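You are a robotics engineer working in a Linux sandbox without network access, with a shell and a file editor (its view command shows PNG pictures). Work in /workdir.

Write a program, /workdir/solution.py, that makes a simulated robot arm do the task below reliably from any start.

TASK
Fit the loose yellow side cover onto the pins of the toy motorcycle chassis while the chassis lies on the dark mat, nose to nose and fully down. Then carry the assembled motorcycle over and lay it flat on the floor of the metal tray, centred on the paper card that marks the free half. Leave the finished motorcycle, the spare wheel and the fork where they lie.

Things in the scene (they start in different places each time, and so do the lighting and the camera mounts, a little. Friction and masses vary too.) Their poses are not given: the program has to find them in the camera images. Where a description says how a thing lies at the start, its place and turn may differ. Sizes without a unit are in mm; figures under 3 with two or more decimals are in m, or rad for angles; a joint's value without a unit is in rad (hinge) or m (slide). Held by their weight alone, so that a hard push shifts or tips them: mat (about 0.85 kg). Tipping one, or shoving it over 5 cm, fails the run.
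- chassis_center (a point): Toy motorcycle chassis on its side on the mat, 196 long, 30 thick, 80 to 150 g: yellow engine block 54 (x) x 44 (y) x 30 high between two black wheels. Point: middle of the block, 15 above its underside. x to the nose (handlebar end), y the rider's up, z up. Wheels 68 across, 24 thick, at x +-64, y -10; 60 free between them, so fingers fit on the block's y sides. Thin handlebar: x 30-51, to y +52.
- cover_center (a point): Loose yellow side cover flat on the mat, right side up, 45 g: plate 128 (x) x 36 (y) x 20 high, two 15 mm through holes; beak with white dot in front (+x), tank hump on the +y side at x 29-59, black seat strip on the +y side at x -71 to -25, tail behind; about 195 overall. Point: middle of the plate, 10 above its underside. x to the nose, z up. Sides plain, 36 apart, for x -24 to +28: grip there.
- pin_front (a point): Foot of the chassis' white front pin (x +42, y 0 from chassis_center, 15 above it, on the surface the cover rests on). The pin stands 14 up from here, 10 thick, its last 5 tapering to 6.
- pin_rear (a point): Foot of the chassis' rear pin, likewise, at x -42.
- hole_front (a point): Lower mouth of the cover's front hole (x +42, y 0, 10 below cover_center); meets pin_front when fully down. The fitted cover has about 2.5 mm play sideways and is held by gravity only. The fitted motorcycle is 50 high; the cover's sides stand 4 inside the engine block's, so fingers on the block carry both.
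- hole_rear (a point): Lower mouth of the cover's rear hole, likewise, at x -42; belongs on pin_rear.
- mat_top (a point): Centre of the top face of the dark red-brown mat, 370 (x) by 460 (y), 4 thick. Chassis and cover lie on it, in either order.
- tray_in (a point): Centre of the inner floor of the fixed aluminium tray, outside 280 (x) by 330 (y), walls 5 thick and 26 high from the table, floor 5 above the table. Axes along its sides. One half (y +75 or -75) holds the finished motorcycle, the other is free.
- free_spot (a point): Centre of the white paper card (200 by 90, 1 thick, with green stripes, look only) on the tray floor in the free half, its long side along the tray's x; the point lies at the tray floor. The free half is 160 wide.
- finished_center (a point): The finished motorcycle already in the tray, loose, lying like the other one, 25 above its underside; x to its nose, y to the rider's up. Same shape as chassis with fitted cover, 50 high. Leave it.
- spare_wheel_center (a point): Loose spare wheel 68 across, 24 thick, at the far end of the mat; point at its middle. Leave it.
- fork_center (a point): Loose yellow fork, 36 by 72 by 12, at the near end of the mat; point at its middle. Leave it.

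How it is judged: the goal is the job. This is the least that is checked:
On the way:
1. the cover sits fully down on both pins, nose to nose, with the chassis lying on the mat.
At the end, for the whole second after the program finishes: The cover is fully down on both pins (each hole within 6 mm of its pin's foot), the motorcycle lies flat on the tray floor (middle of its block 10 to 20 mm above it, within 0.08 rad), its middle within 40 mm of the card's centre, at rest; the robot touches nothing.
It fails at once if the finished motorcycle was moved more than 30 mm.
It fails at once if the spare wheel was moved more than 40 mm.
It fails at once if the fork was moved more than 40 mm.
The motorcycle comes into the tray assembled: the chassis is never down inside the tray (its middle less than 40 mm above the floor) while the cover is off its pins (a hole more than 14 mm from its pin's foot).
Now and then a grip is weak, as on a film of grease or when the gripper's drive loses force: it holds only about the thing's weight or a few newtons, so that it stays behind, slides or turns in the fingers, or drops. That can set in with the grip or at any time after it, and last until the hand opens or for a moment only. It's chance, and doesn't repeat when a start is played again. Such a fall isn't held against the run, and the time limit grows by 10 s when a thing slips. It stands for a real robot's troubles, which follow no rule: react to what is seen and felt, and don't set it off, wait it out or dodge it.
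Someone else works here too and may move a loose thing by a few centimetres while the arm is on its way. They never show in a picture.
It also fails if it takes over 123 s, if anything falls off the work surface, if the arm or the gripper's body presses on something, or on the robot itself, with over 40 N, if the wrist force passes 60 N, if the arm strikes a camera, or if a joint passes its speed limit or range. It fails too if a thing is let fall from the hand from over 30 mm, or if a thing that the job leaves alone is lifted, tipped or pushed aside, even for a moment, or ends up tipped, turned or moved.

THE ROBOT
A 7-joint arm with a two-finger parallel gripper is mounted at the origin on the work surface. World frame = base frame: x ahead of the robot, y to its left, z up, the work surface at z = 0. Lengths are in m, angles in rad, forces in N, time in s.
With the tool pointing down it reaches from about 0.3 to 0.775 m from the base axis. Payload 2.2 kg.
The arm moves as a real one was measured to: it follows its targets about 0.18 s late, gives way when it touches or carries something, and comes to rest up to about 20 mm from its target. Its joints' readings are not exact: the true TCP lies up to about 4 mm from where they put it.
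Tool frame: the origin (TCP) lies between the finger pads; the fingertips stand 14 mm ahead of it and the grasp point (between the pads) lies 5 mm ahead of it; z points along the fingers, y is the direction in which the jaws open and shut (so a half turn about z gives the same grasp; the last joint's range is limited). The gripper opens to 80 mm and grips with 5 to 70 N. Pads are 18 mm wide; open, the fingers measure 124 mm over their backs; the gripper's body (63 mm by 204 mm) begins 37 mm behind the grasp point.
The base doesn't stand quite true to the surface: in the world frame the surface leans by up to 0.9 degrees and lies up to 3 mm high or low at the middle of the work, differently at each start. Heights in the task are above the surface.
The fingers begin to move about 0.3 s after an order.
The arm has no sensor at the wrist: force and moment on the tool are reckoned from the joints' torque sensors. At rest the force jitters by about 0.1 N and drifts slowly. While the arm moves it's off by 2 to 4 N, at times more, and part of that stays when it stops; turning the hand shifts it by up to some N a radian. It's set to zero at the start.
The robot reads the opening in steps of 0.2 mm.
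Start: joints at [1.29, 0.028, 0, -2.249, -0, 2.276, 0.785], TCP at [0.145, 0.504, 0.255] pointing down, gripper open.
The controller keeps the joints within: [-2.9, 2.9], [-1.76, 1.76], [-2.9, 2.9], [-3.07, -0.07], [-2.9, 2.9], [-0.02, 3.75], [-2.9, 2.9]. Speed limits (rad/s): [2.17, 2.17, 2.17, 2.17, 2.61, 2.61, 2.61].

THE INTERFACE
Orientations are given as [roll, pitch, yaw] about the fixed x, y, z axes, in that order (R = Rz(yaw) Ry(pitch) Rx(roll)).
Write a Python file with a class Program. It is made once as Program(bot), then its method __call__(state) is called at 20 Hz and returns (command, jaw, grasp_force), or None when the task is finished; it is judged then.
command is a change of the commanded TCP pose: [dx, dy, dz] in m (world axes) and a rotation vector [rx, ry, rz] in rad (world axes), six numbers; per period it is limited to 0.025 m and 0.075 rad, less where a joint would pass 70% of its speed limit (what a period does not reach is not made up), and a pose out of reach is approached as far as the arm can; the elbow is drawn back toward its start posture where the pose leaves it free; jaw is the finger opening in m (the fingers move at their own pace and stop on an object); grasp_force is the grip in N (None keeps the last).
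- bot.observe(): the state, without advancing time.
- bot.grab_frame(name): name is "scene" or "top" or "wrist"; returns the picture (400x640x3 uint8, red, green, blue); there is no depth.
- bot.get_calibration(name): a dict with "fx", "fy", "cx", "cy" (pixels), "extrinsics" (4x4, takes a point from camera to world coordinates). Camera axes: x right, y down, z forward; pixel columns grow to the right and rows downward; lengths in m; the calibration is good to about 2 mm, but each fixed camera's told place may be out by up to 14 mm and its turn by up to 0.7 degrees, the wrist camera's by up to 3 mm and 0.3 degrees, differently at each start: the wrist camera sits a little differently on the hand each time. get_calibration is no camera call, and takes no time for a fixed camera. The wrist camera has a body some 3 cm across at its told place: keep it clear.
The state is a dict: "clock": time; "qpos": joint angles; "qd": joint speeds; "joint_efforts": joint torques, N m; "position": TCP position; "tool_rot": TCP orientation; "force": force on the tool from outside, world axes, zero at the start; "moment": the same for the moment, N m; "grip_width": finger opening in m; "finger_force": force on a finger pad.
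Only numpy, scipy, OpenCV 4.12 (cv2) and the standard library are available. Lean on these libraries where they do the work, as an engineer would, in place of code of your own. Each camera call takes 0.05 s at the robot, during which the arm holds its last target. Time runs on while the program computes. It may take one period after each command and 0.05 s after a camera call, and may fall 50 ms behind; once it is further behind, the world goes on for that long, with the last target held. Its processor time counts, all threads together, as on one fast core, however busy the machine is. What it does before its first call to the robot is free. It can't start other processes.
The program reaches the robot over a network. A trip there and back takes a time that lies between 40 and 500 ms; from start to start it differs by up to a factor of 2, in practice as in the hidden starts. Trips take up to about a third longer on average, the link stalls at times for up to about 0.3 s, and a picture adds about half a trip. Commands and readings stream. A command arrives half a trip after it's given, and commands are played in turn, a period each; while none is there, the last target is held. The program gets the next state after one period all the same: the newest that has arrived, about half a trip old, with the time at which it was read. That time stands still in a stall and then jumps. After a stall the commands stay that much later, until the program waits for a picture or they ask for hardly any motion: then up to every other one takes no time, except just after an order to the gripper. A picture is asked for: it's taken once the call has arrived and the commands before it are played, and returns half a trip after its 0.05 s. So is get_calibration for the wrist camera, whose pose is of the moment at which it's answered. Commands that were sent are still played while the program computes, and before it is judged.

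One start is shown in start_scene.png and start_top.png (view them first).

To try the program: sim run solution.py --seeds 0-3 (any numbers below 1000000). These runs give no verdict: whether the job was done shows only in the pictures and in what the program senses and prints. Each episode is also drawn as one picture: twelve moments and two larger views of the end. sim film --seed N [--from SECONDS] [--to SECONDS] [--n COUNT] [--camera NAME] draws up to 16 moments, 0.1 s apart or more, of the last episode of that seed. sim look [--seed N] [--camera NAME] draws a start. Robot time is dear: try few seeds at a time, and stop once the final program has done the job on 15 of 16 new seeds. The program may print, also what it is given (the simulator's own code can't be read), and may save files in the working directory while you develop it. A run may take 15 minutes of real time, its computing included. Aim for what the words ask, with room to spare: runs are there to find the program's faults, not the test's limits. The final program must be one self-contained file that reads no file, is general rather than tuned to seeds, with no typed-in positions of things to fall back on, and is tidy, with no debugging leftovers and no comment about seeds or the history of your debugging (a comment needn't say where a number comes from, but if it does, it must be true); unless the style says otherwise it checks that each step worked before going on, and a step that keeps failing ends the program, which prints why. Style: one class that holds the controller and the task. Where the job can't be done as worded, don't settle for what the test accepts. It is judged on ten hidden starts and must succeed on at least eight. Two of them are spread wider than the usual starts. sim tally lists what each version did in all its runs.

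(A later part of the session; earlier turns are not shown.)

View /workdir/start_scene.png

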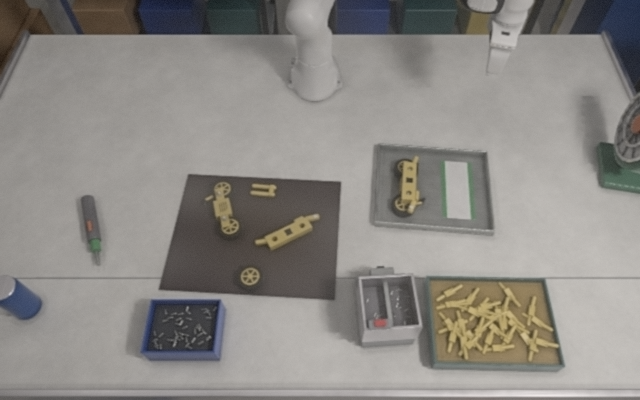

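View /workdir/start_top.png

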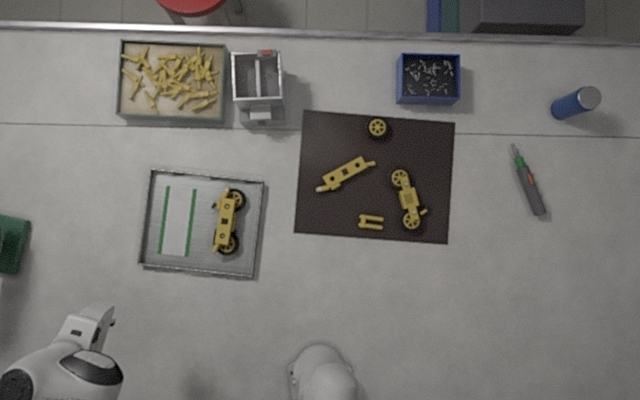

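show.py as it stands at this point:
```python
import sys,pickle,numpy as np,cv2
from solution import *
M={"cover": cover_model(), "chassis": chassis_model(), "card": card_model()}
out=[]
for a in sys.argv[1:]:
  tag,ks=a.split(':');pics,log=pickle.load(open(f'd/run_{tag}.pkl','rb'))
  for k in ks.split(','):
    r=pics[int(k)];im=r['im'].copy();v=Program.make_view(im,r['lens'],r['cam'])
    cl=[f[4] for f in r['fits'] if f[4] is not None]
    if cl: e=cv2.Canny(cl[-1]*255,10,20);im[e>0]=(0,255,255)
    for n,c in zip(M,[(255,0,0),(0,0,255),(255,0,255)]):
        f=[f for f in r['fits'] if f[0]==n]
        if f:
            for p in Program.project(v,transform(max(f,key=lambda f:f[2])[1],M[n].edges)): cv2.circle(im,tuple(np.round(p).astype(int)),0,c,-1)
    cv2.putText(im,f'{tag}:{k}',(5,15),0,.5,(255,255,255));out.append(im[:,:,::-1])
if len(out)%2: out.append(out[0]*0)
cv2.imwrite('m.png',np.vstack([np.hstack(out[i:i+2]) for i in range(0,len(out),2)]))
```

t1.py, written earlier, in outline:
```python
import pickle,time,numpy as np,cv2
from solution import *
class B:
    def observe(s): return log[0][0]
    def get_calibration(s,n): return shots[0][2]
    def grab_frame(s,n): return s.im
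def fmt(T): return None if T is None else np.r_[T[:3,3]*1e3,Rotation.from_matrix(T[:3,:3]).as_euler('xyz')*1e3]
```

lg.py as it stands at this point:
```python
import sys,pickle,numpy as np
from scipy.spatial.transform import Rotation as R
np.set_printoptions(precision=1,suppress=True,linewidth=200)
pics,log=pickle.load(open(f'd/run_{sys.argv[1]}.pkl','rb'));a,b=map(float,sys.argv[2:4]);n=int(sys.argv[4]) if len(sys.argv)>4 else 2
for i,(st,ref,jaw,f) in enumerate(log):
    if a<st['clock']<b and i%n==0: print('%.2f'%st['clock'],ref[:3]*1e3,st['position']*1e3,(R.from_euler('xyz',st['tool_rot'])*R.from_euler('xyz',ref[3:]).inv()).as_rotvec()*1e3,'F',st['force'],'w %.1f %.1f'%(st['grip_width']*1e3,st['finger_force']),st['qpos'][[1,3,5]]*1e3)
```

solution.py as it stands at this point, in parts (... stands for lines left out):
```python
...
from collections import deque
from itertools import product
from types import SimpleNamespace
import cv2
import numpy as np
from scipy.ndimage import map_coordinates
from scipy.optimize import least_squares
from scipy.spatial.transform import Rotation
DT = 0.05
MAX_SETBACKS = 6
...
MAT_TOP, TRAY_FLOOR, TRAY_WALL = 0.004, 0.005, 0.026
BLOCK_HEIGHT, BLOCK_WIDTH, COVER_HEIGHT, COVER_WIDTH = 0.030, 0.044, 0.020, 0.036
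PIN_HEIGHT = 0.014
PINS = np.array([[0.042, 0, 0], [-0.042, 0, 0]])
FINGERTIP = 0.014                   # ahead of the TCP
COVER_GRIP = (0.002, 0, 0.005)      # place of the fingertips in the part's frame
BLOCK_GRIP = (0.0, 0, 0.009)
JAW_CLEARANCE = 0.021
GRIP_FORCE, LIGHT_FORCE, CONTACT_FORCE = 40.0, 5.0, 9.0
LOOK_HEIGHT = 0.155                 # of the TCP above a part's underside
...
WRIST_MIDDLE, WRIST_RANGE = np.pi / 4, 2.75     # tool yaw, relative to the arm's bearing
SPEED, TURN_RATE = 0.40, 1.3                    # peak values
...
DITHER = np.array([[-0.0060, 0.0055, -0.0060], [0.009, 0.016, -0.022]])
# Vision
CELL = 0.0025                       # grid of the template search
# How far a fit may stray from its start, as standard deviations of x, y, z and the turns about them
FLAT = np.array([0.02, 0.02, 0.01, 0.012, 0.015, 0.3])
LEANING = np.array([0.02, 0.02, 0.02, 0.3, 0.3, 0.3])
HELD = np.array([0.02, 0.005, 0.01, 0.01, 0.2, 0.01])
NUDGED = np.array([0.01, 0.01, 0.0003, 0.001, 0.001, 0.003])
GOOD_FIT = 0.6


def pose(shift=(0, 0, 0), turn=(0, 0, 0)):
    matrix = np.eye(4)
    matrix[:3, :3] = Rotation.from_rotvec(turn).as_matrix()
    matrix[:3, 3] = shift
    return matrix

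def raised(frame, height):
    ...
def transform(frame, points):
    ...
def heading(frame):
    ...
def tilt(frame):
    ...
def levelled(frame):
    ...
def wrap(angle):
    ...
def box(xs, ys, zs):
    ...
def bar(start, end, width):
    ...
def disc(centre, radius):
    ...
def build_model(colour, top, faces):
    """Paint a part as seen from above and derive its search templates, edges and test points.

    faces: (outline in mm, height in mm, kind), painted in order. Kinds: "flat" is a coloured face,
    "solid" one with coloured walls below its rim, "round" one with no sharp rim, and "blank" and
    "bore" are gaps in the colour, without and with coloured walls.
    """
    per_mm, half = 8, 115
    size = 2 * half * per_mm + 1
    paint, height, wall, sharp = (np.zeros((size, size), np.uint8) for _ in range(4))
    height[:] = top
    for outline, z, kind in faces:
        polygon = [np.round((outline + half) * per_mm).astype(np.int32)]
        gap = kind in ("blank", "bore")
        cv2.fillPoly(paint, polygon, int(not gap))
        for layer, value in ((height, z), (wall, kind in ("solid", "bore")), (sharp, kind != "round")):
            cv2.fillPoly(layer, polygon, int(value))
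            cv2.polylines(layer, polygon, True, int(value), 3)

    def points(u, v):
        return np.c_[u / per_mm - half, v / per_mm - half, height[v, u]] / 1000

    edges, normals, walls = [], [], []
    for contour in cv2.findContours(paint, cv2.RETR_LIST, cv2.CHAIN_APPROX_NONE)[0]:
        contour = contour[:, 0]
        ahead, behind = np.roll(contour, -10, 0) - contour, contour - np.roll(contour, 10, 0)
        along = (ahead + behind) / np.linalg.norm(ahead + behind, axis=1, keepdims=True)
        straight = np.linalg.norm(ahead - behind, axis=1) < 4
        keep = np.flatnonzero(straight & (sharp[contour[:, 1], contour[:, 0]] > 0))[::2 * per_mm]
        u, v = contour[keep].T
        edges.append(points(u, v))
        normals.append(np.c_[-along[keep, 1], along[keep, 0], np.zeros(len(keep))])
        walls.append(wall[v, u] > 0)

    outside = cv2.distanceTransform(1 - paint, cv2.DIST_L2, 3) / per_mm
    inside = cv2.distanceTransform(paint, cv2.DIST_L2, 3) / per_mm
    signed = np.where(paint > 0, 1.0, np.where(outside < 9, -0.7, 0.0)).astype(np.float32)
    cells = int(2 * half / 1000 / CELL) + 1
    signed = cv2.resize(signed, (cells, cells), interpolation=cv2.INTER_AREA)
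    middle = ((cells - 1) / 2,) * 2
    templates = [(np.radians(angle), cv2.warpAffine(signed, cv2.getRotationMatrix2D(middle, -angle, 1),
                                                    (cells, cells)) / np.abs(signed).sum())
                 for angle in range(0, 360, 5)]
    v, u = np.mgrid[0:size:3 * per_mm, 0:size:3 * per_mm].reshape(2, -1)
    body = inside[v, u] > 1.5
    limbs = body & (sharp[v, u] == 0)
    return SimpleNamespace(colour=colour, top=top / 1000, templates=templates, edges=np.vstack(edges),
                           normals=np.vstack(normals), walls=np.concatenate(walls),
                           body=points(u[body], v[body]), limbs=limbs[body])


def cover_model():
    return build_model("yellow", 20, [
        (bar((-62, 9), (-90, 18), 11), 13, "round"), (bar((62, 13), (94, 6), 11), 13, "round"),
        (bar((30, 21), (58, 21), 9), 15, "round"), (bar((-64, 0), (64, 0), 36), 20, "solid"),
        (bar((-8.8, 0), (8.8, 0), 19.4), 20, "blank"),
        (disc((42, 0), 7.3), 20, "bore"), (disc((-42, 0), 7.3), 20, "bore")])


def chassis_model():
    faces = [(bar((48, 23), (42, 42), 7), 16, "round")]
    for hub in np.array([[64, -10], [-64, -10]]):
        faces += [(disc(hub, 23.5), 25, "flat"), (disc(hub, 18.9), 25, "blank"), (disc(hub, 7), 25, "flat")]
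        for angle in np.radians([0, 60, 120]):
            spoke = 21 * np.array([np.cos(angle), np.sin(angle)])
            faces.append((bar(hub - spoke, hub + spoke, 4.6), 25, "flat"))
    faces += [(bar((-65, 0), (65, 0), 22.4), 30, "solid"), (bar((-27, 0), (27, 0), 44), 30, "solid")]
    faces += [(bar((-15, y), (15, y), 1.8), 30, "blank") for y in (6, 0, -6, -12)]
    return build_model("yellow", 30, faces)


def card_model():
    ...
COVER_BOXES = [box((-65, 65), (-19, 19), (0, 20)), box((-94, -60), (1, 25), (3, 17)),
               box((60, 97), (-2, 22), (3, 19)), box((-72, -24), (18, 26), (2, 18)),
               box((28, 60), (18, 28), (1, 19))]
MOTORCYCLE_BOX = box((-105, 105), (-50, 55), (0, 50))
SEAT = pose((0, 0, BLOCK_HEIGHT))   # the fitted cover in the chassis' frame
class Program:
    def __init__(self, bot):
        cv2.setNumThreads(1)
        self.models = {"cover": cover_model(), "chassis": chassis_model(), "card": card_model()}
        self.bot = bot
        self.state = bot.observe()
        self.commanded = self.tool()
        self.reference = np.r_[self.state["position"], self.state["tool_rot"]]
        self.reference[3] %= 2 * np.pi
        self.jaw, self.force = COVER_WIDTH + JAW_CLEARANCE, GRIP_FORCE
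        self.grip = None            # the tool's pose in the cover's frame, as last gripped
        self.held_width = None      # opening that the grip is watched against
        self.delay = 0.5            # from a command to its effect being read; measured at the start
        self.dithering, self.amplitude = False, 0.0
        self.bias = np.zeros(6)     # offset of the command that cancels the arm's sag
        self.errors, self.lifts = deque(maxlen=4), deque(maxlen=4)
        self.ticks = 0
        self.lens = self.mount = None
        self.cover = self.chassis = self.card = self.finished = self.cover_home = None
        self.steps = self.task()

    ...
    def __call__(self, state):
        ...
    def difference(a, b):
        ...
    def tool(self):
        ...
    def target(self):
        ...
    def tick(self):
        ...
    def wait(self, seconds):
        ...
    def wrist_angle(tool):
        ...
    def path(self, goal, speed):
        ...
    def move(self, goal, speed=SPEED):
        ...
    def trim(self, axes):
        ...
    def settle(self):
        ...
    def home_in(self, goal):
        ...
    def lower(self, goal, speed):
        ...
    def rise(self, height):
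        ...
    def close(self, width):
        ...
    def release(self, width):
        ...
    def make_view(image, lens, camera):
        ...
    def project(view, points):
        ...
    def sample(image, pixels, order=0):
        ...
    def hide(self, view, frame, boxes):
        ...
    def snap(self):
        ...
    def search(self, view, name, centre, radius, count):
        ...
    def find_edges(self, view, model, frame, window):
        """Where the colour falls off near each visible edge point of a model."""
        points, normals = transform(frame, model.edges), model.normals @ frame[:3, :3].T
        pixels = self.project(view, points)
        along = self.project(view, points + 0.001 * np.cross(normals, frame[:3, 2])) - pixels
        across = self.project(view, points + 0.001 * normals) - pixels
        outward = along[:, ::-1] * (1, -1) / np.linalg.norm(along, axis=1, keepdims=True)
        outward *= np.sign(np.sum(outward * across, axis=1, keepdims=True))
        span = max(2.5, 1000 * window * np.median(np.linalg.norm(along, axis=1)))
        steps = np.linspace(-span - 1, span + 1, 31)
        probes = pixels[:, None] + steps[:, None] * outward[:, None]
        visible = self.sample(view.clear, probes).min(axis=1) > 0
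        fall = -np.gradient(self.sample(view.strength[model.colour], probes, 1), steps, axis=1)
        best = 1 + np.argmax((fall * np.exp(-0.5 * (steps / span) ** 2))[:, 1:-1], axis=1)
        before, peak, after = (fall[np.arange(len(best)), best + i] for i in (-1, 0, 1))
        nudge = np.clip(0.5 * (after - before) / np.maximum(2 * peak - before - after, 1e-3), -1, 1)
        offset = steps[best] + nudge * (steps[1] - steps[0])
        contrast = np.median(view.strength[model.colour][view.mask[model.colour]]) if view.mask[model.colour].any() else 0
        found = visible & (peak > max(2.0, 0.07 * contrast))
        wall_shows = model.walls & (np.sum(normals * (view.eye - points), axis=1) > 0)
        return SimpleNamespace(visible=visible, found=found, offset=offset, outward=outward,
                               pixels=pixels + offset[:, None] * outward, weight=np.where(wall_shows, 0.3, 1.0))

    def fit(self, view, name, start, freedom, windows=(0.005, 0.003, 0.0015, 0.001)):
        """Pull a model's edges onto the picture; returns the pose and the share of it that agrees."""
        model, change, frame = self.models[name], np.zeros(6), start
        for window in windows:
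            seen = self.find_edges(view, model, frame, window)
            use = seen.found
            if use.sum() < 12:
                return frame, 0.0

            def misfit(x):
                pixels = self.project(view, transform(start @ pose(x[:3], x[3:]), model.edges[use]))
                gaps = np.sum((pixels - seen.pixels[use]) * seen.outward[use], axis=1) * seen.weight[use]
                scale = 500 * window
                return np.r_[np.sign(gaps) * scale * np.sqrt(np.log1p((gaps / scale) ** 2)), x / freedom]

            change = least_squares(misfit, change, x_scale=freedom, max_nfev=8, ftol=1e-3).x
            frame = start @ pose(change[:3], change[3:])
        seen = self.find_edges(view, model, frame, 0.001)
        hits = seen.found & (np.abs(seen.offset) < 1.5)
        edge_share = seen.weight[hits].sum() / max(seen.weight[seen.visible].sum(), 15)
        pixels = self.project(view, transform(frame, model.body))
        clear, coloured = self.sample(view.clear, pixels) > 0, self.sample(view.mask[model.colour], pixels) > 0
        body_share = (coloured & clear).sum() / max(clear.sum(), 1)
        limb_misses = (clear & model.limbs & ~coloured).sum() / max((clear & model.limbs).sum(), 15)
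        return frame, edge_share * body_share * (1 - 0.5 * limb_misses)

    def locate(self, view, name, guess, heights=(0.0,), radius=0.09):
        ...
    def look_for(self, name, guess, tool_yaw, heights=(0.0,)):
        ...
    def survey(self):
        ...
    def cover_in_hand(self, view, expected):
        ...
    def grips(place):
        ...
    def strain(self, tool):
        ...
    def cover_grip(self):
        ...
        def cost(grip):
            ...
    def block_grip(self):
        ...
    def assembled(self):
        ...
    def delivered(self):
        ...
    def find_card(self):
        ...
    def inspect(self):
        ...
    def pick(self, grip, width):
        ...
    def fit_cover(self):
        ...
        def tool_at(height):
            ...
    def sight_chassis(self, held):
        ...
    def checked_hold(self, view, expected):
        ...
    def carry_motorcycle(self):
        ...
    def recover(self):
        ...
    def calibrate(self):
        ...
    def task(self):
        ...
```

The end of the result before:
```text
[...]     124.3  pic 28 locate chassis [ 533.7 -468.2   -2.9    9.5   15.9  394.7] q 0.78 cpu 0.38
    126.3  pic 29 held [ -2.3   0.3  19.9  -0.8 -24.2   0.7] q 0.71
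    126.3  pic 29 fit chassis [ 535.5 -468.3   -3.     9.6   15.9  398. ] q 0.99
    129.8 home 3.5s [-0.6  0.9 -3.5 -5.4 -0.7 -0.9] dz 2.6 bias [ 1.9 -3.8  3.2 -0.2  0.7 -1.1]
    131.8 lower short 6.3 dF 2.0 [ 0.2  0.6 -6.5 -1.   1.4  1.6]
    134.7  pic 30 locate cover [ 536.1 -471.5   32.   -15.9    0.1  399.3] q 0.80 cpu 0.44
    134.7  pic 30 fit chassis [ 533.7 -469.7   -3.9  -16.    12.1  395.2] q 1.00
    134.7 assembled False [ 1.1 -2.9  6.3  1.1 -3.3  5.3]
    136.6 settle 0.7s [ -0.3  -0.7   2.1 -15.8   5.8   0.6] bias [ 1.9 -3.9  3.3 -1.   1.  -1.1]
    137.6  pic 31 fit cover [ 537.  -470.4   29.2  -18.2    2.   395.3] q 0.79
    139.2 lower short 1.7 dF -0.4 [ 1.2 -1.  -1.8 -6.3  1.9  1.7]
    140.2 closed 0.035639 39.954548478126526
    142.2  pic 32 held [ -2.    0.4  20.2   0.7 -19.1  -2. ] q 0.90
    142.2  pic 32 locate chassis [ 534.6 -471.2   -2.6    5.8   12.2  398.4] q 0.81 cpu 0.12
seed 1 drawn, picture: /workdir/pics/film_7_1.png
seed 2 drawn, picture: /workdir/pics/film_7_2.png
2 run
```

```bash
cd /workdir; ls d/run*; T=$(ls -t d/run* | head -1 | sed 's/.*run_//;s/.pkl//'); python3 show.py 441_52:6,8,10,12,16,17 $T:4,5,6,14;  python3 lg.py 441_52 20.8 24; python3 lg.py $T 22.6 26
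```

View /workdir/m.png

```text
d/run_441_52.pkl
20.81 [ 526.9 -446.6   75.4] [ 527.3 -446.1   79.1] [  5.5 -11.6  -6.5] F [-1.7 -1.7 -2.4] w 35.6 40.0 [  767.  -1608.7  2363.7]
20.92 [ 526.9 -446.6   74.8] [ 527.3 -445.9   78.3] [  8.1 -11.6  -9.1] F [-2.  -1.4 -1.3] w 35.6 40.0 [  768.5 -1607.6  2362.6]
21.01 [ 526.9 -446.6   74.3] [ 527.3 -446.2   77.8] [ 6.1 -9.9 -3.7] F [-1.8 -0.6 -1.8] w 35.6 40.0 [  770.  -1606.   2362.6]
21.11 [ 526.9 -446.6   73.7] [ 527.3 -445.9   77.1] [ 7.7 -9.2 -5.1] F [-1.4 -0.6 -1.1] w 35.6 40.0 [  771.2 -1605.3  2361.8]
21.20 [ 526.9 -446.6   73.2] [ 527.4 -445.9   76.4] [ 6.3 -7.4 -0.9] F [-2.2 -0.5 -1.6] w 35.6 40.0 [  772.7 -1604.   2361.8]
21.28 [ 526.9 -446.6   72.7] [ 527.3 -446.4   76.5] [ 5.6 -7.2 -1.2] F [-2.  -1.1 -0.9] w 35.6 40.0 [  773.1 -1602.8  2361.3]
21.41 [ 526.9 -446.6   72.1] [ 527.4 -446.3   75.4] [ 5.2 -5.2  2.2] F [-1.4 -0.5 -2.3] w 35.6 40.0 [  775.3 -1601.4  2361.1]
21.49 [ 526.9 -446.5   71.6] [ 527.3 -446.5   75.2] [ 5.4 -4.9  1. ] F [-1.4 -1.5 -0.8] w 35.6 40.0 [  775.9 -1600.5  2360.6]
21.61 [ 526.9 -446.5   71. ] [ 527.3 -446.5   74.3] [ 4.5 -3.1  4. ] F [-1.3 -0.8 -1.4] w 35.6 40.0 [  777.9 -1599.1  2360.6]
21.72 [ 526.9 -446.5   70.5] [ 527.4 -446.2   73.5] [ 5.8 -2.7  2.5] F [-1.3 -1.6 -0.4] w 35.6 40.0 [  779.4 -1598.4  2360.3]
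21.82 [ 526.9 -446.5   70. ] [ 527.3 -446.8   73.3] [ 3.5 -1.2  5.3] F [-0.6 -1.7 -0.6] w 35.6 40.0 [  780.5 -1596.8  2360.3]
21.90 [ 526.9 -446.5   69.4] [ 527.3 -446.6   72.7] [ 4.6 -1.1  3.8] F [-1.1 -2.7 -0.4] w 35.6 40.0 [  781.4 -1596.5  2360.2]
21.99 [ 526.9 -446.5   68.9] [ 527.3 -446.4   71.8] [4.3 0.6 5.4] F [-0.7 -2.3 -1.3] w 35.6 40.0 [  783.  -1595.9  2360.2]
22.12 [ 526.9 -446.5   68.3] [ 527.3 -446.4   71.2] [4.9 0.7 4.2] F [-0.3 -2.5 -0.5] w 35.6 40.0 [  784.4 -1594.8  2360.2]
22.20 [ 526.9 -446.5   67.8] [ 527.2 -446.6   70.8] [3.7 2.1 5.7] F [-1.  -1.2 -0.5] w 35.6 40.0 [  785.4 -1594.   2360.2]
22.32 [ 526.9 -446.4   67.3] [ 527.2 -446.5   70.1] [4.9 2.2 4.2] F [-0.8 -2.1 -0.4] w 35.6 40.0 [  786.7 -1593.4  2360.2]
22.42 [ 526.9 -446.4   66.7] [ 527.2 -447.    69.9] [2.8 3.1 5.5] F [-0.2 -3.2 -0.5] w 35.6 40.0 [  787.6 -1592.2  2360.7]
22.49 [ 526.9 -446.4   66.2] [ 527.1 -446.9   69.5] [3.8 3.1 4.2] F [-1.3 -3.7 -0.3] w 35.6 40.0 [  788.2 -1592.2  2360.7]
22.61 [ 526.9 -446.4   65.7] [ 527.2 -446.9   68.7] [2.8 3.6 5. ] F [-0.9 -3.6 -1.8] w 35.6 40.0 [  789.8 -1591.5  2361.8]
22.71 [ 526.9 -446.4   65.1] [ 527.  -446.6   68. ] [4.3 3.8 3.3] F [-1.2 -3.7 -0.3] w 35.6 40.0 [  790.7 -1591.6  2361.9]
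22.81 [ 526.9 -446.4   65. ] [ 527.2 -446.9   67.7] [2.4 3.7 4.2] F [-0.8 -3.  -0.6] w 35.6 40.0 [  791.8 -1590.9  2363.6]
22.91 [ 526.9 -446.4   64.3] [ 527.1 -446.6   67. ] [3.9 3.8 2.6] F [-1.1 -3.2  0.3] w 35.6 40.0 [  792.7 -1591.2  2363.8]
23.02 [ 526.9 -446.4   63.1] [ 527.3 -447.1   66.7] [1.5 3.2 3.3] F [-0.4 -3.1  0.7] w 35.6 40.0 [  793.7 -1590.5  2366.2]
23.12 [ 526.8 -446.3   61.3] [ 527.1 -446.5   65.7] [3.6 3.6 1.9] F [-1.7 -2.7  0.7] w 35.6 40.0 [  794.7 -1591.2  2366.2]
23.21 [ 526.8 -446.3   59.3] [ 527.4 -447.    65.6] [1.3 2.8 2.6] F [-1.1 -2.5  0.9] w 35.6 40.0 [  795.5 -1590.6  2368.6]
23.31 [ 526.7 -446.3   57. ] [ 527.2 -446.7   64.9] [2.7 2.8 1.2] F [-2.1 -2.9  1.2] w 35.6 40.0 [  796.2 -1591.   2368.9]
23.42 [ 526.7 -446.2   54.5] [ 527.5 -447.1   64.7] [0.5 2.1 2. ] F [-1.6 -3.   1.3] w 35.6 40.0 [  797.2 -1590.4  2371.3]
23.51 [ 526.6 -446.2   52.1] [ 527.2 -446.6   63.6] [2.4 2.8 0.8] F [-2.5 -3.5  1.7] w 35.6 40.0 [  798.3 -1591.2  2371.4]
23.61 [ 526.6 -446.2   49.8] [ 527.2 -446.7   62.5] [1.  2.6 1.8] F [-2.1 -2.1  1.1] w 35.6 40.0 [  800.1 -1591.3  2374.4]
23.70 [ 526.5 -446.1   47.8] [ 526.8 -446.4   61.3] [2.4 3.2 0.6] F [-2.2 -2.7  2.2] w 35.6 40.0 [  801.6 -1591.7  2375. ]
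23.81 [ 526.5 -446.1   46. ] [ 526.7 -446.3   59.1] [1.5 3.1 1.6] F [-2.7 -2.8  1.7] w 35.6 40.0 [  805.4 -1591.8  2379.6]
23.89 [ 526.5 -446.1   44.8] [ 526.3 -446.1   57.7] [2.6 3.9 0.5] F [-2.2 -3.3  3.4] w 35.6 40.0 [  807.4 -1592.   2380.5]
22.61 [ 526.9 -446.4   65.7] [ 527.2 -446.9   68.7] [2.8 3.6 5. ] F [-0.9 -3.6 -1.8] w 35.6 40.0 [  789.8 -1591.5  2361.8]
22.71 [ 526.9 -446.4   65.1] [ 527.  -446.6   68. ] [4.3 3.8 3.3] F [-1.2 -3.7 -0.3] w 35.6 40.0 [  790.7 -1591.6  2361.9]
22.81 [ 526.9 -446.4   65. ] [ 527.2 -446.9   67.7] [2.4 3.7 4.2] F [-0.8 -3.  -0.6] w 35.6 40.0 [  791.8 -1590.9  2363.6]
22.91 [ 526.9 -446.4   64.3] [ 527.1 -446.6   67. ] [3.9 3.8 2.6] F [-1.1 -3.2  0.3] w 35.6 40.0 [  792.7 -1591.2  2363.8]
23.02 [ 526.9 -446.4   63.1] [ 527.3 -447.1   66.7] [1.5 3.2 3.3] F [-0.4 -3.1  0.7] w 35.6 40.0 [  793.7 -1590.5  2366.2]
23.12 [ 526.8 -446.3   61.3] [ 527.1 -446.5   65.7] [3.6 3.6 1.9] F [-1.7 -2.7  0.7] w 35.6 40.0 [  794.7 -1591.2  2366.2]
23.21 [ 526.8 -446.3   59.3] [ 527.4 -447.    65.6] [1.3 2.8 2.6] F [-1.1 -2.5  0.9] w 35.6 40.0 [  795.5 -1590.6  2368.6]
23.31 [ 526.7 -446.3   57. ] [ 527.2 -446.7   64.9] [2.7 2.8 1.2] F [-2.1 -2.9  1.2] w 35.6 40.0 [  796.2 -1591.   2368.9]
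23.42 [ 526.7 -446.2   54.5] [ 527.5 -447.1   64.7] [0.5 2.1 2. ] F [-1.6 -3.   1.3] w 35.6 40.0 [  797.2 -1590.4  2371.3]
23.51 [ 526.6 -446.2   52.1] [ 527.2 -446.6   63.6] [2.4 2.8 0.8] F [-2.5 -3.5  1.7] w 35.6 40.0 [  798.3 -1591.2  2371.4]
23.61 [ 526.6 -446.2   49.8] [ 527.2 -446.7   62.5] [1.  2.6 1.8] F [-2.1 -2.1  1.1] w 35.6 40.0 [  800.1 -1591.3  2374.4]
23.70 [ 526.5 -446.1   47.8] [ 526.8 -446.4   61.3] [2.4 3.2 0.6] F [-2.2 -2.7  2.2] w 35.6 40.0 [  801.6 -1591.7  2375. ]
23.81 [ 526.5 -446.1   46. ] [ 526.7 -446.3   59.1] [1.5 3.1 1.6] F [-2.7 -2.8  1.7] w 35.6 40.0 [  805.4 -1591.8  2379.6]
23.89 [ 526.5 -446.1   44.8] [ 526.3 -446.1   57.7] [2.6 3.9 0.5] F [-2.2 -3.3  3.4] w 35.6 40.0 [  807.4 -1592.   2380.5]
24.00 [ 526.5 -446.1   44.1] [ 526.2 -445.7   54.6] [2.5 4.1 1.4] F [-1.6 -1.3  1.7] w 35.6 40.0 [  812.5 -1591.9  2385.4]
24.10 [ 526.5 -446.1   44. ] [ 525.7 -445.5   52.5] [3.7 4.8 0.4] F [-1.5 -2.2  3.1] w 35.6 40.0 [  815.7 -1592.   2387.4]
24.21 [ 526.5 -446.1   44. ] [ 525.8 -445.4   50. ] [2.5 4.2 1.2] F [-0.5 -1.2  2.5] w 35.6 40.0 [  820.1 -1591.6  2392.7]
24.30 [ 526.5 -446.1   44. ] [ 525.6 -445.5   49.5] [2.4 4.2 0.7] F [-1.9 -3.6  9.8] w 35.6 40.0 [  821.  -1591.5  2393.6]
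24.40 [ 526.5 -446.1   44. ] [ 526.  -446.7   50.4] [-0.4  2.3  0.8] F [-0.5 -1.5  1.2] w 35.6 40.0 [  820.9 -1589.8  2395. ]
24.51 [ 526.5 -446.1   44. ] [ 525.8 -446.6   49.4] [0.2 2.8 0.2] F [-2.5 -3.1  8.9] w 35.6 40.0 [  822.6 -1589.5  2395.6]
24.60 [ 526.5 -446.1   44. ] [ 526.1 -447.5   50.2] [-1.9  1.5  0.5] F [-0.5 -1.1  1.2] w 35.6 40.0 [  822.2 -1588.1  2396.3]
24.70 [ 526.5 -446.1   44. ] [ 526.  -447.2   49.4] [-1.1  2.2  0.3] F [-2.3 -4.   9.4] w 35.6 40.0 [  823.6 -1587.9  2396.5]
24.80 [ 526.5 -446.1   44. ] [ 526.3 -448.1   50.2] [-3.   0.9  0.5] F [-0.7 -2.1  1. ] w 35.6 40.0 [  823.3 -1586.4  2396.8]
24.91 [ 526.5 -446.1   44. ] [ 526.3 -447.7   49.5] [-2.3  1.7  0.3] F [-1.5 -4.   6.8] w 35.6 40.0 [  824.5 -1586.3  2396.9]
25.02 [ 526.5 -446.1   44. ] [ 526.6 -448.6   50.2] [-4.   0.5  0.6] F [-0.1 -3.1  1.3] w 35.6 40.0 [  824.4 -1584.6  2397.1]
25.06 [ 526.5 -446.1   44. ] [ 526.5 -448.5   49.9] [-3.6  0.8  0.6] F [-0.5 -3.6  2.3] w 35.6 40.0 [  824.8 -1584.7  2397.1]
25.21 [ 526.5 -446.1   44. ] [ 526.8 -448.8   50.1] [-4.4  0.5  0.2] F [-0.2 -2.5  0.7] w 35.6 40.0 [  825.2 -1583.5  2397.1]
25.32 [ 526.5 -446.1   44. ] [ 526.7 -448.5   49.5] [-4.   1.1  0.5] F [-1.3 -2.9  3.8] w 35.6 40.0 [  826.  -1583.5  2397.1]
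25.41 [ 526.5 -446.1   44. ] [ 526.7 -448.5   49.5] [-4.   1.1  0.6] F [-0.3 -2.5  1. ] w 36.5 0.0 [  826.  -1583.5  2397.1]
25.50 [ 526.5 -446.1   44. ] [ 526.6 -447.9   48.5] [-3.   2.3  1.1] F [-1.1 -2.6  1.1] w 43.4 0.0 [  827.5 -1583.5  2397.1]
25.62 [ 526.5 -446.1   47.8] [ 526.5 -447.2   47.1] [-1.6  3.8  1.7] F [-0.9 -3.   1.5] w 54.3 0.0 [  829.5 -1583.5  2397.1]
25.71 [ 526.5 -446.1   57.1] [ 526.4 -446.9   46.6] [-1.1  4.3  2. ] F [-0.8 -3.2  1.4] w 56.5 0.0 [  830.3 -1583.5  2397.1]
25.81 [ 526.5 -446.1   68.8] [ 526.4 -446.9   46.5] [-1.1  4.4  2. ] F [-0.8 -3.2  1.5] w 57.0 0.0 [  830.4 -1583.5  2397.1]
25.91 [ 526.5 -446.1   79.7] [ 526.4 -446.9   46.5] [-1.1  4.4  2. ] F [-0.8 -3.2  1.6] w 57.0 0.0 [  830.4 -1583.5  2397.1]
```

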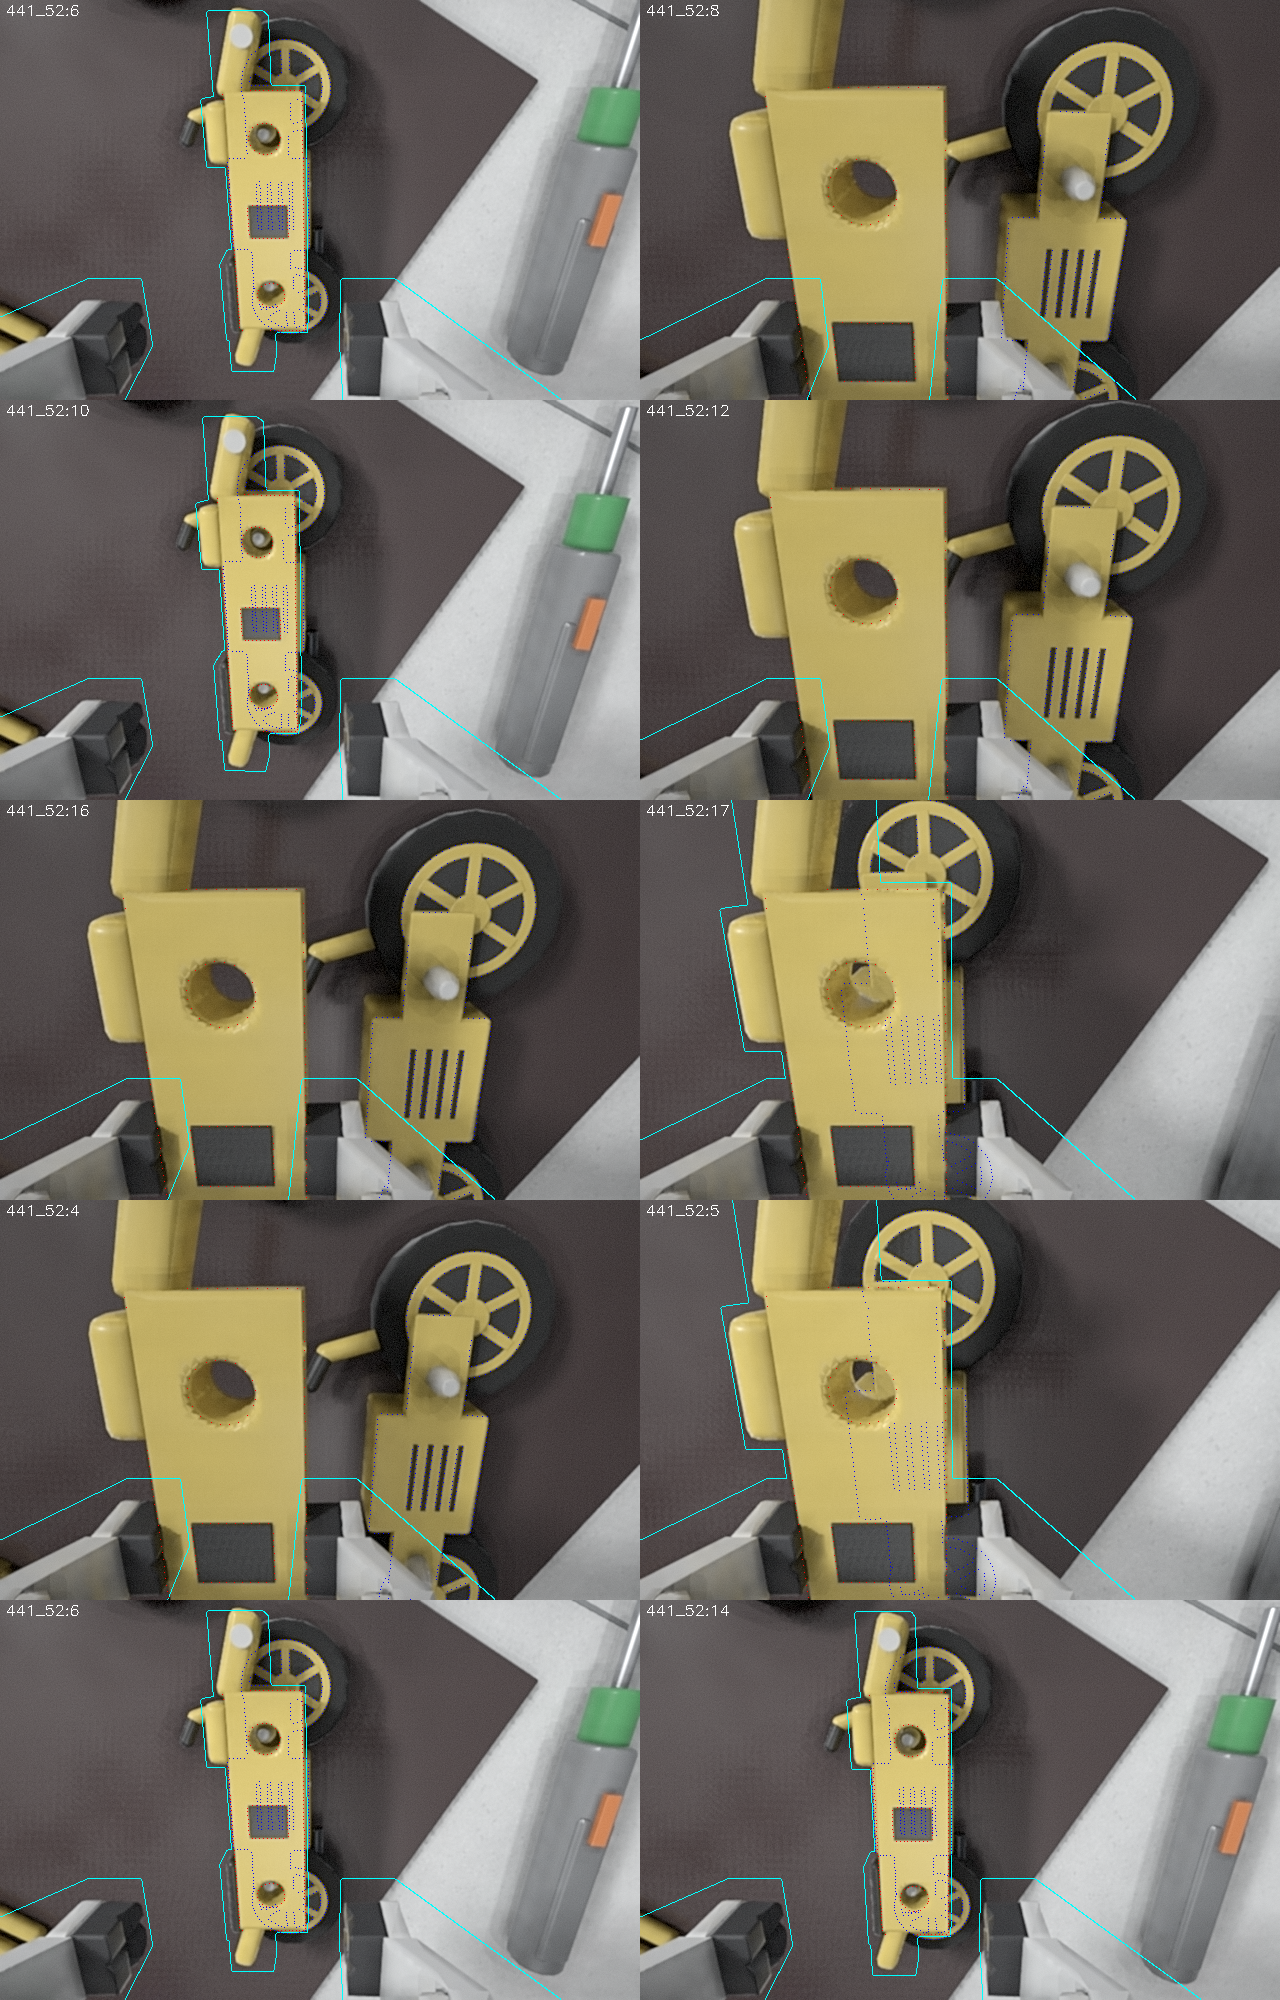

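```bash
cd /workdir; cp d/run_441_52.pkl d/run_s2.pkl; rm d/run_441_52.pkl; python3 - <<'E'
s=open('solution.py').read()
def R(a,b):
    global s
    assert a in s,a
    s=s.replace(a,b)
R('''(wall, kind in ("solid", "bore"))''','''(wall, {"solid": OUTER_WALL, "bore": INNER_WALL}.get(kind, 0))''')
R('''        for layer, value in ((height, z), (wall, {"solid": OUTER_WALL, "bore": INNER_WALL}.get(kind, 0)), (sharp, kind != "round")):''','''        walled = {"solid": OUTER_WALL, "bore": INNER_WALL}.get(kind, 0)
        for layer, value in ((height, z), (wall, walled), (sharp, kind != "round")):''')
R("GOOD_FIT = 0.6\n","GOOD_FIT = 0.6\nOUTER_WALL, INNER_WALL = 1, 2\n")
R("walls.append(wall[v, u] > 0)","walls.append(wall[v, u])")
R('''def chassis_model():''','''def fitted_model(cover):
    """The cover without the edges that can't be told from the engine block's when it lies above it."""
    keep = (cover.walls != OUTER_WALL) | (np.abs(cover.edges[:, 0]) > 0.036)
    kept = {name: getattr(cover, name)[keep] for name in ("edges", "normals", "walls")}
    return SimpleNamespace(**{**vars(cover), **kept})


def chassis_model():''')
R('''"card": card_model()}
''','''"card": card_model()}
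        self.models["fitted"] = fitted_model(self.models["cover"])
''')
R('''        contrast = np.median(view.strength[model.colour][view.mask[model.colour]]) if view.mask[model.colour].any() else 0
        found = visible & (peak > max(2.0, 0.07 * contrast))
        wall_shows = model.walls & (''','''        found = visible & (peak > max(2.0, 0.07 * np.median(profile[:, 0])))
        merged = (model.walls == OUTER_WALL) & (self.sample(view.mask[model.colour], probes[:, -1]) > 0)
        wall_shows = (model.walls > 0) & (''')
R('''        fall = -np.gradient(self.sample(view.strength[model.colour], probes, 1), steps, axis=1)''','''        profile = self.sample(view.strength[model.colour], probes, 1)
        fall = -np.gradient(profile, steps, axis=1)''')
R("np.median(profile[:, 0])","np.percentile(profile[:, 0], 90)")
R("SimpleNamespace(visible=visible, found=found,","SimpleNamespace(expected=visible & ~merged, found=found,")
R("seen.weight[seen.visible].sum()","seen.weight[seen.expected | hits].sum()")
open('solution.py','w').write(s)
E
cat > t4.py <<'E'
from t1 import *
import sys
pics,_=pickle.load(open(f'd/run_{sys.argv[1]}.pkl','rb'))
for k,r in enumerate(pics):
    if not r['fits']: continue
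    v=P.make_view(r['im'],r['lens'],r['cam']);v.clear=r['fits'][0][4].copy()
    f=[f for f in r['fits'] if f[0]=='cover']
    if not f: continue
    T=max(f,key=lambda f:f[2])[1];held=r['st']['grip_width']<.05
    if not held: T=levelled(T)
    o=[P.fit(v,n,T,HELD if held else FLAT) for n in ('cover','fitted')]+[P.fit(v,'fitted',T,LEANING)]
    P.state=r['st'];B=np.linalg.inv(P.tool()@pose(turn=(np.pi,0,0))) if held else np.eye(4)
    print(k,held,*['%s %.2f'%(fmt(B@T),q) for T,q in o])
    if not held and k%4==2 and k>3:
        P.hide(v,o[1][0],COVER_BOXES);C,q=P.fit(v,'chassis',o[1][0]@np.linalg.inv(SEAT),FLAT);print('     ch',fmt(C),q,(transform(np.linalg.inv(C@SEAT)@o[1][0],PINS)-PINS).ravel()*1e3)
E
OMP_NUM_THREADS=1 python3 t4.py s2
```

```text
0.19942784309387207 {'cover': 208, 'chassis': 483, 'card': 418, 'fitted': 139}
2 False [  437.2  -299.     -0.1     1.4    -6.3 -1875.9] 0.89 [  437.4  -298.5    -1.2    -0.3     0.2 -1874.5] 0.87 [  437.3  -299.1     0.2    27.9    -8.8 -1877.3] 0.88
3 False [  437.9  -297.4    -0.5    -0.9    -1.8 -1872.6] 0.89 [  438.1  -297.4    -0.6    -0.5    -2.1 -1874.1] 0.85 [  437.9  -297.9    -0.6    -2.4   -20.1 -1877. ] 0.89
4 True [ -1.8  -0.2 -20.4   0.6  15.3  -0.6] 0.90 [ -1.8  -0.2 -20.4   1.3  13.   -0.3] 0.89 [ -1.9  -0.1 -20.4   5.5  17.3  -0.2] 0.89
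5 True [ -1.9  -0.2 -20.3   2.8  25.5  -2.2] 0.79 [ -1.4  -0.3 -20.    2.1  16.5  -0.6] 0.75 [ -1.6  -0.2 -20.2   5.1  16.5   0.6] 0.77
6 False [ 523.7 -450.8   30.    -0.3    2.   392.4] 0.86 [ 523.2 -451.    29.    -3.     8.8  389.7] 0.83 [ 523.3 -452.    28.5  -54.2   19.   387.9] 0.85
     ch [ 522.8 -449.1   -3.7   -3.    18.4  387.7] 1.0 [-1.  -1.9  3.1 -1.  -2.1  2.3]
7 False [ 525.2 -449.9   29.1   -3.6    3.9  391.5] 0.85 [ 525.2 -449.7   28.9   -0.3   -4.9  388.5] 0.80 [ 525.8 -449.2   29.1   10.2  -27.5  385.7] 0.81
8 True [ -1.5  -0.4 -20.5  -2.5   8.1  -3.9] 0.91 [ -1.5  -0.4 -20.5  -1.4   6.3  -3.4] 0.90 [ -1.4  -0.3 -20.5   0.7   5.   -3.3] 0.90
9 True [ -1.5  -0.3 -20.5  -1.5  10.6  -5.7] 0.78 [ -1.5  -0.4 -20.4  -0.9   9.1  -5. ] 0.77 [ -1.5  -0.3 -20.5   1.4   8.8  -5.4] 0.76
10 False [ 522.9 -450.9   27.4   -0.7    6.3  389.9] 0.86 [ 522.8 -450.9   27.2   -1.3    8.3  391. ] 0.83 [ 522.5 -452.1   26.7  -55.7   34.   392.1] 0.85
     ch [ 522.1 -450.1   -5.6   -1.5   20.3  389.1] 1.0 [-0.4 -1.   3.3 -0.4 -1.2  2.3]
11 False [ 526.1 -451.1   29.    -5.6    4.2  393.8] 0.91 [ 526.2 -450.9   29.1   -2.1    3.7  391.6] 0.80 [ 526.3 -451.1   29.2  -13.2    5.7  392.2] 0.80
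12 True [ -2.1  -0.3 -21.7  -3.5  20.2  -4.6] 0.91 [ -2.   -0.3 -21.6  -2.6  18.7  -3.9] 0.90 [ -2.   -0.4 -21.6  -4.4  17.8  -4.2] 0.90
13 True [ -2.3  -0.2 -21.7   2.2  36.   -3.5] 0.81 [ -2.3  -0.2 -21.7   1.6  37.1  -3.7] 0.78 [ -2.2  -0.1 -21.6  10.4  33.9  -3.1] 0.80
14 False [ 529.1 -456.6   33.     0.8   -1.   389.4] 0.85 [ 527.8 -456.9   29.8   -2.7   11.2  383.6] 0.86 [ 527.7 -458.6   29.6  -79.7   47.5  385.3] 0.86
     ch [ 525.6 -454.9   -3.6   -2.9   18.9  385.9] 1.0 [ 0.7 -2.9  3.7  0.7 -2.7  3.1]
15 False [ 529.4 -455.9   29.    -1.5    2.2  384.1] 0.85 [ 529.5 -455.8   29.1    0.3   -2.1  382.2] 0.77 [ 530.  -455.3   29.1   10.5  -25.9  378.3] 0.86
16 True [ -2.2  -0.3 -19.6  -2.2  23.3  -0.9] 0.91 [ -2.   -0.2 -19.5  -1.4  13.6  -0.5] 0.90 [ -2.   -0.3 -19.5  -1.7  13.6  -0.1] 0.90
17 True [ -2.3  -0.2 -19.7  -0.4  26.9  -2. ] 0.80 [ -2.5  -0.2 -19.8  -0.9  31.6  -2.9] 0.78 [ -2.   -0.1 -19.6   4.7  19.    1. ] 0.74
18 False [ 531.5 -460.4   33.    -0.3   -2.1  397.3] 0.84 [ 530.  -460.8   29.6   -2.3   13.7  390.6] 0.85 [ 529.6 -461.8   29.2  -48.8   42.3  393.7] 0.84
     ch [ 528.  -458.6   -3.8   -2.5   19.9  389.4] 1.0 [ 0.3 -2.8  3.7  0.3 -2.9  3.2]
19 False [ 531.7 -459.7   29.1   -3.7   -1.9  389.4] 0.83 [ 531.8 -459.5   29.2   -1.1   -6.9  388.4] 0.81 [ 532.7 -459.2   29.8    1.1  -34.9  384.8] 0.85
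20 True [ -2.3  -0.3 -19.8   0.3  22.2  -1.6] 0.91 [ -2.2  -0.2 -19.8   1.6  20.8  -1.2] 0.90 [ -2.3  -0.1 -19.8   9.5  22.3  -0.9] 0.90
21 True [ -2.4  -0.2 -19.9   2.4  27.6  -0.6] 0.78 [ -2.3  -0.2 -19.8   2.6  24.1  -0.2] 0.77 [ -2.3  -0.2 -19.8   5.5  25.    0.2] 0.77
22 False [ 533.2 -464.    32.7    0.8   -6.3  395.1] 0.86 [ 531.6 -464.3   29.1   -1.8    8.1  390.1] 0.85 [ 531.2 -465.5   28.8  -51.3   44.2  393.5] 0.86
     ch [ 529.9 -462.2   -3.6   -1.8   15.9  390.8] 1.0 [ 0.2 -2.7  3.1  0.2 -2.7  2.4]
23 False [ 533.3 -463.4   29.    -2.8    3.3  391.1] 0.84 [ 533.4 -463.3   29.1   -1.2   -0.6  389.9] 0.80 [ 534.1 -462.7   29.2   13.1  -29.1  385. ] 0.86
24 True [ -2.2  -0.2 -19.8  -0.1  21.2  -3.7] 0.89 [ -2.   -0.2 -19.6   0.7  17.   -1.9] 0.89 [ -2.1  -0.2 -19.7   2.7  17.1  -2. ] 0.89
25 True [ -2.3  -0.2 -19.8   2.2  24.8  -3.3] 0.80 [ -2.   -0.2 -19.6   2.2  17.5  -2.2] 0.77 [ -2.   -0.1 -19.6   6.5  18.1  -2.4] 0.79
26 False [ 534.7 -467.4   31.8   -0.6   -1.6  399.4] 0.84 [ 533.4 -467.6   28.9   -2.1    8.8  394. ] 0.85 [ 533.1 -469.2   28.3  -72.8   39.   393.7] 0.83
     ch [ 531.5 -465.6   -4.4   -2.4   18.6  394.2] 1.0 [ 0.3 -2.7  3.8  0.3 -2.7  3. ]
27 False [ 535.3 -467.1   29.1   -3.9    5.9  396.7] 0.84 [ 535.4 -466.9   29.2   -1.3    1.   394.8] 0.77 [ 536.1 -466.2   29.2   11.2  -34.4  388.5] 0.83
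```

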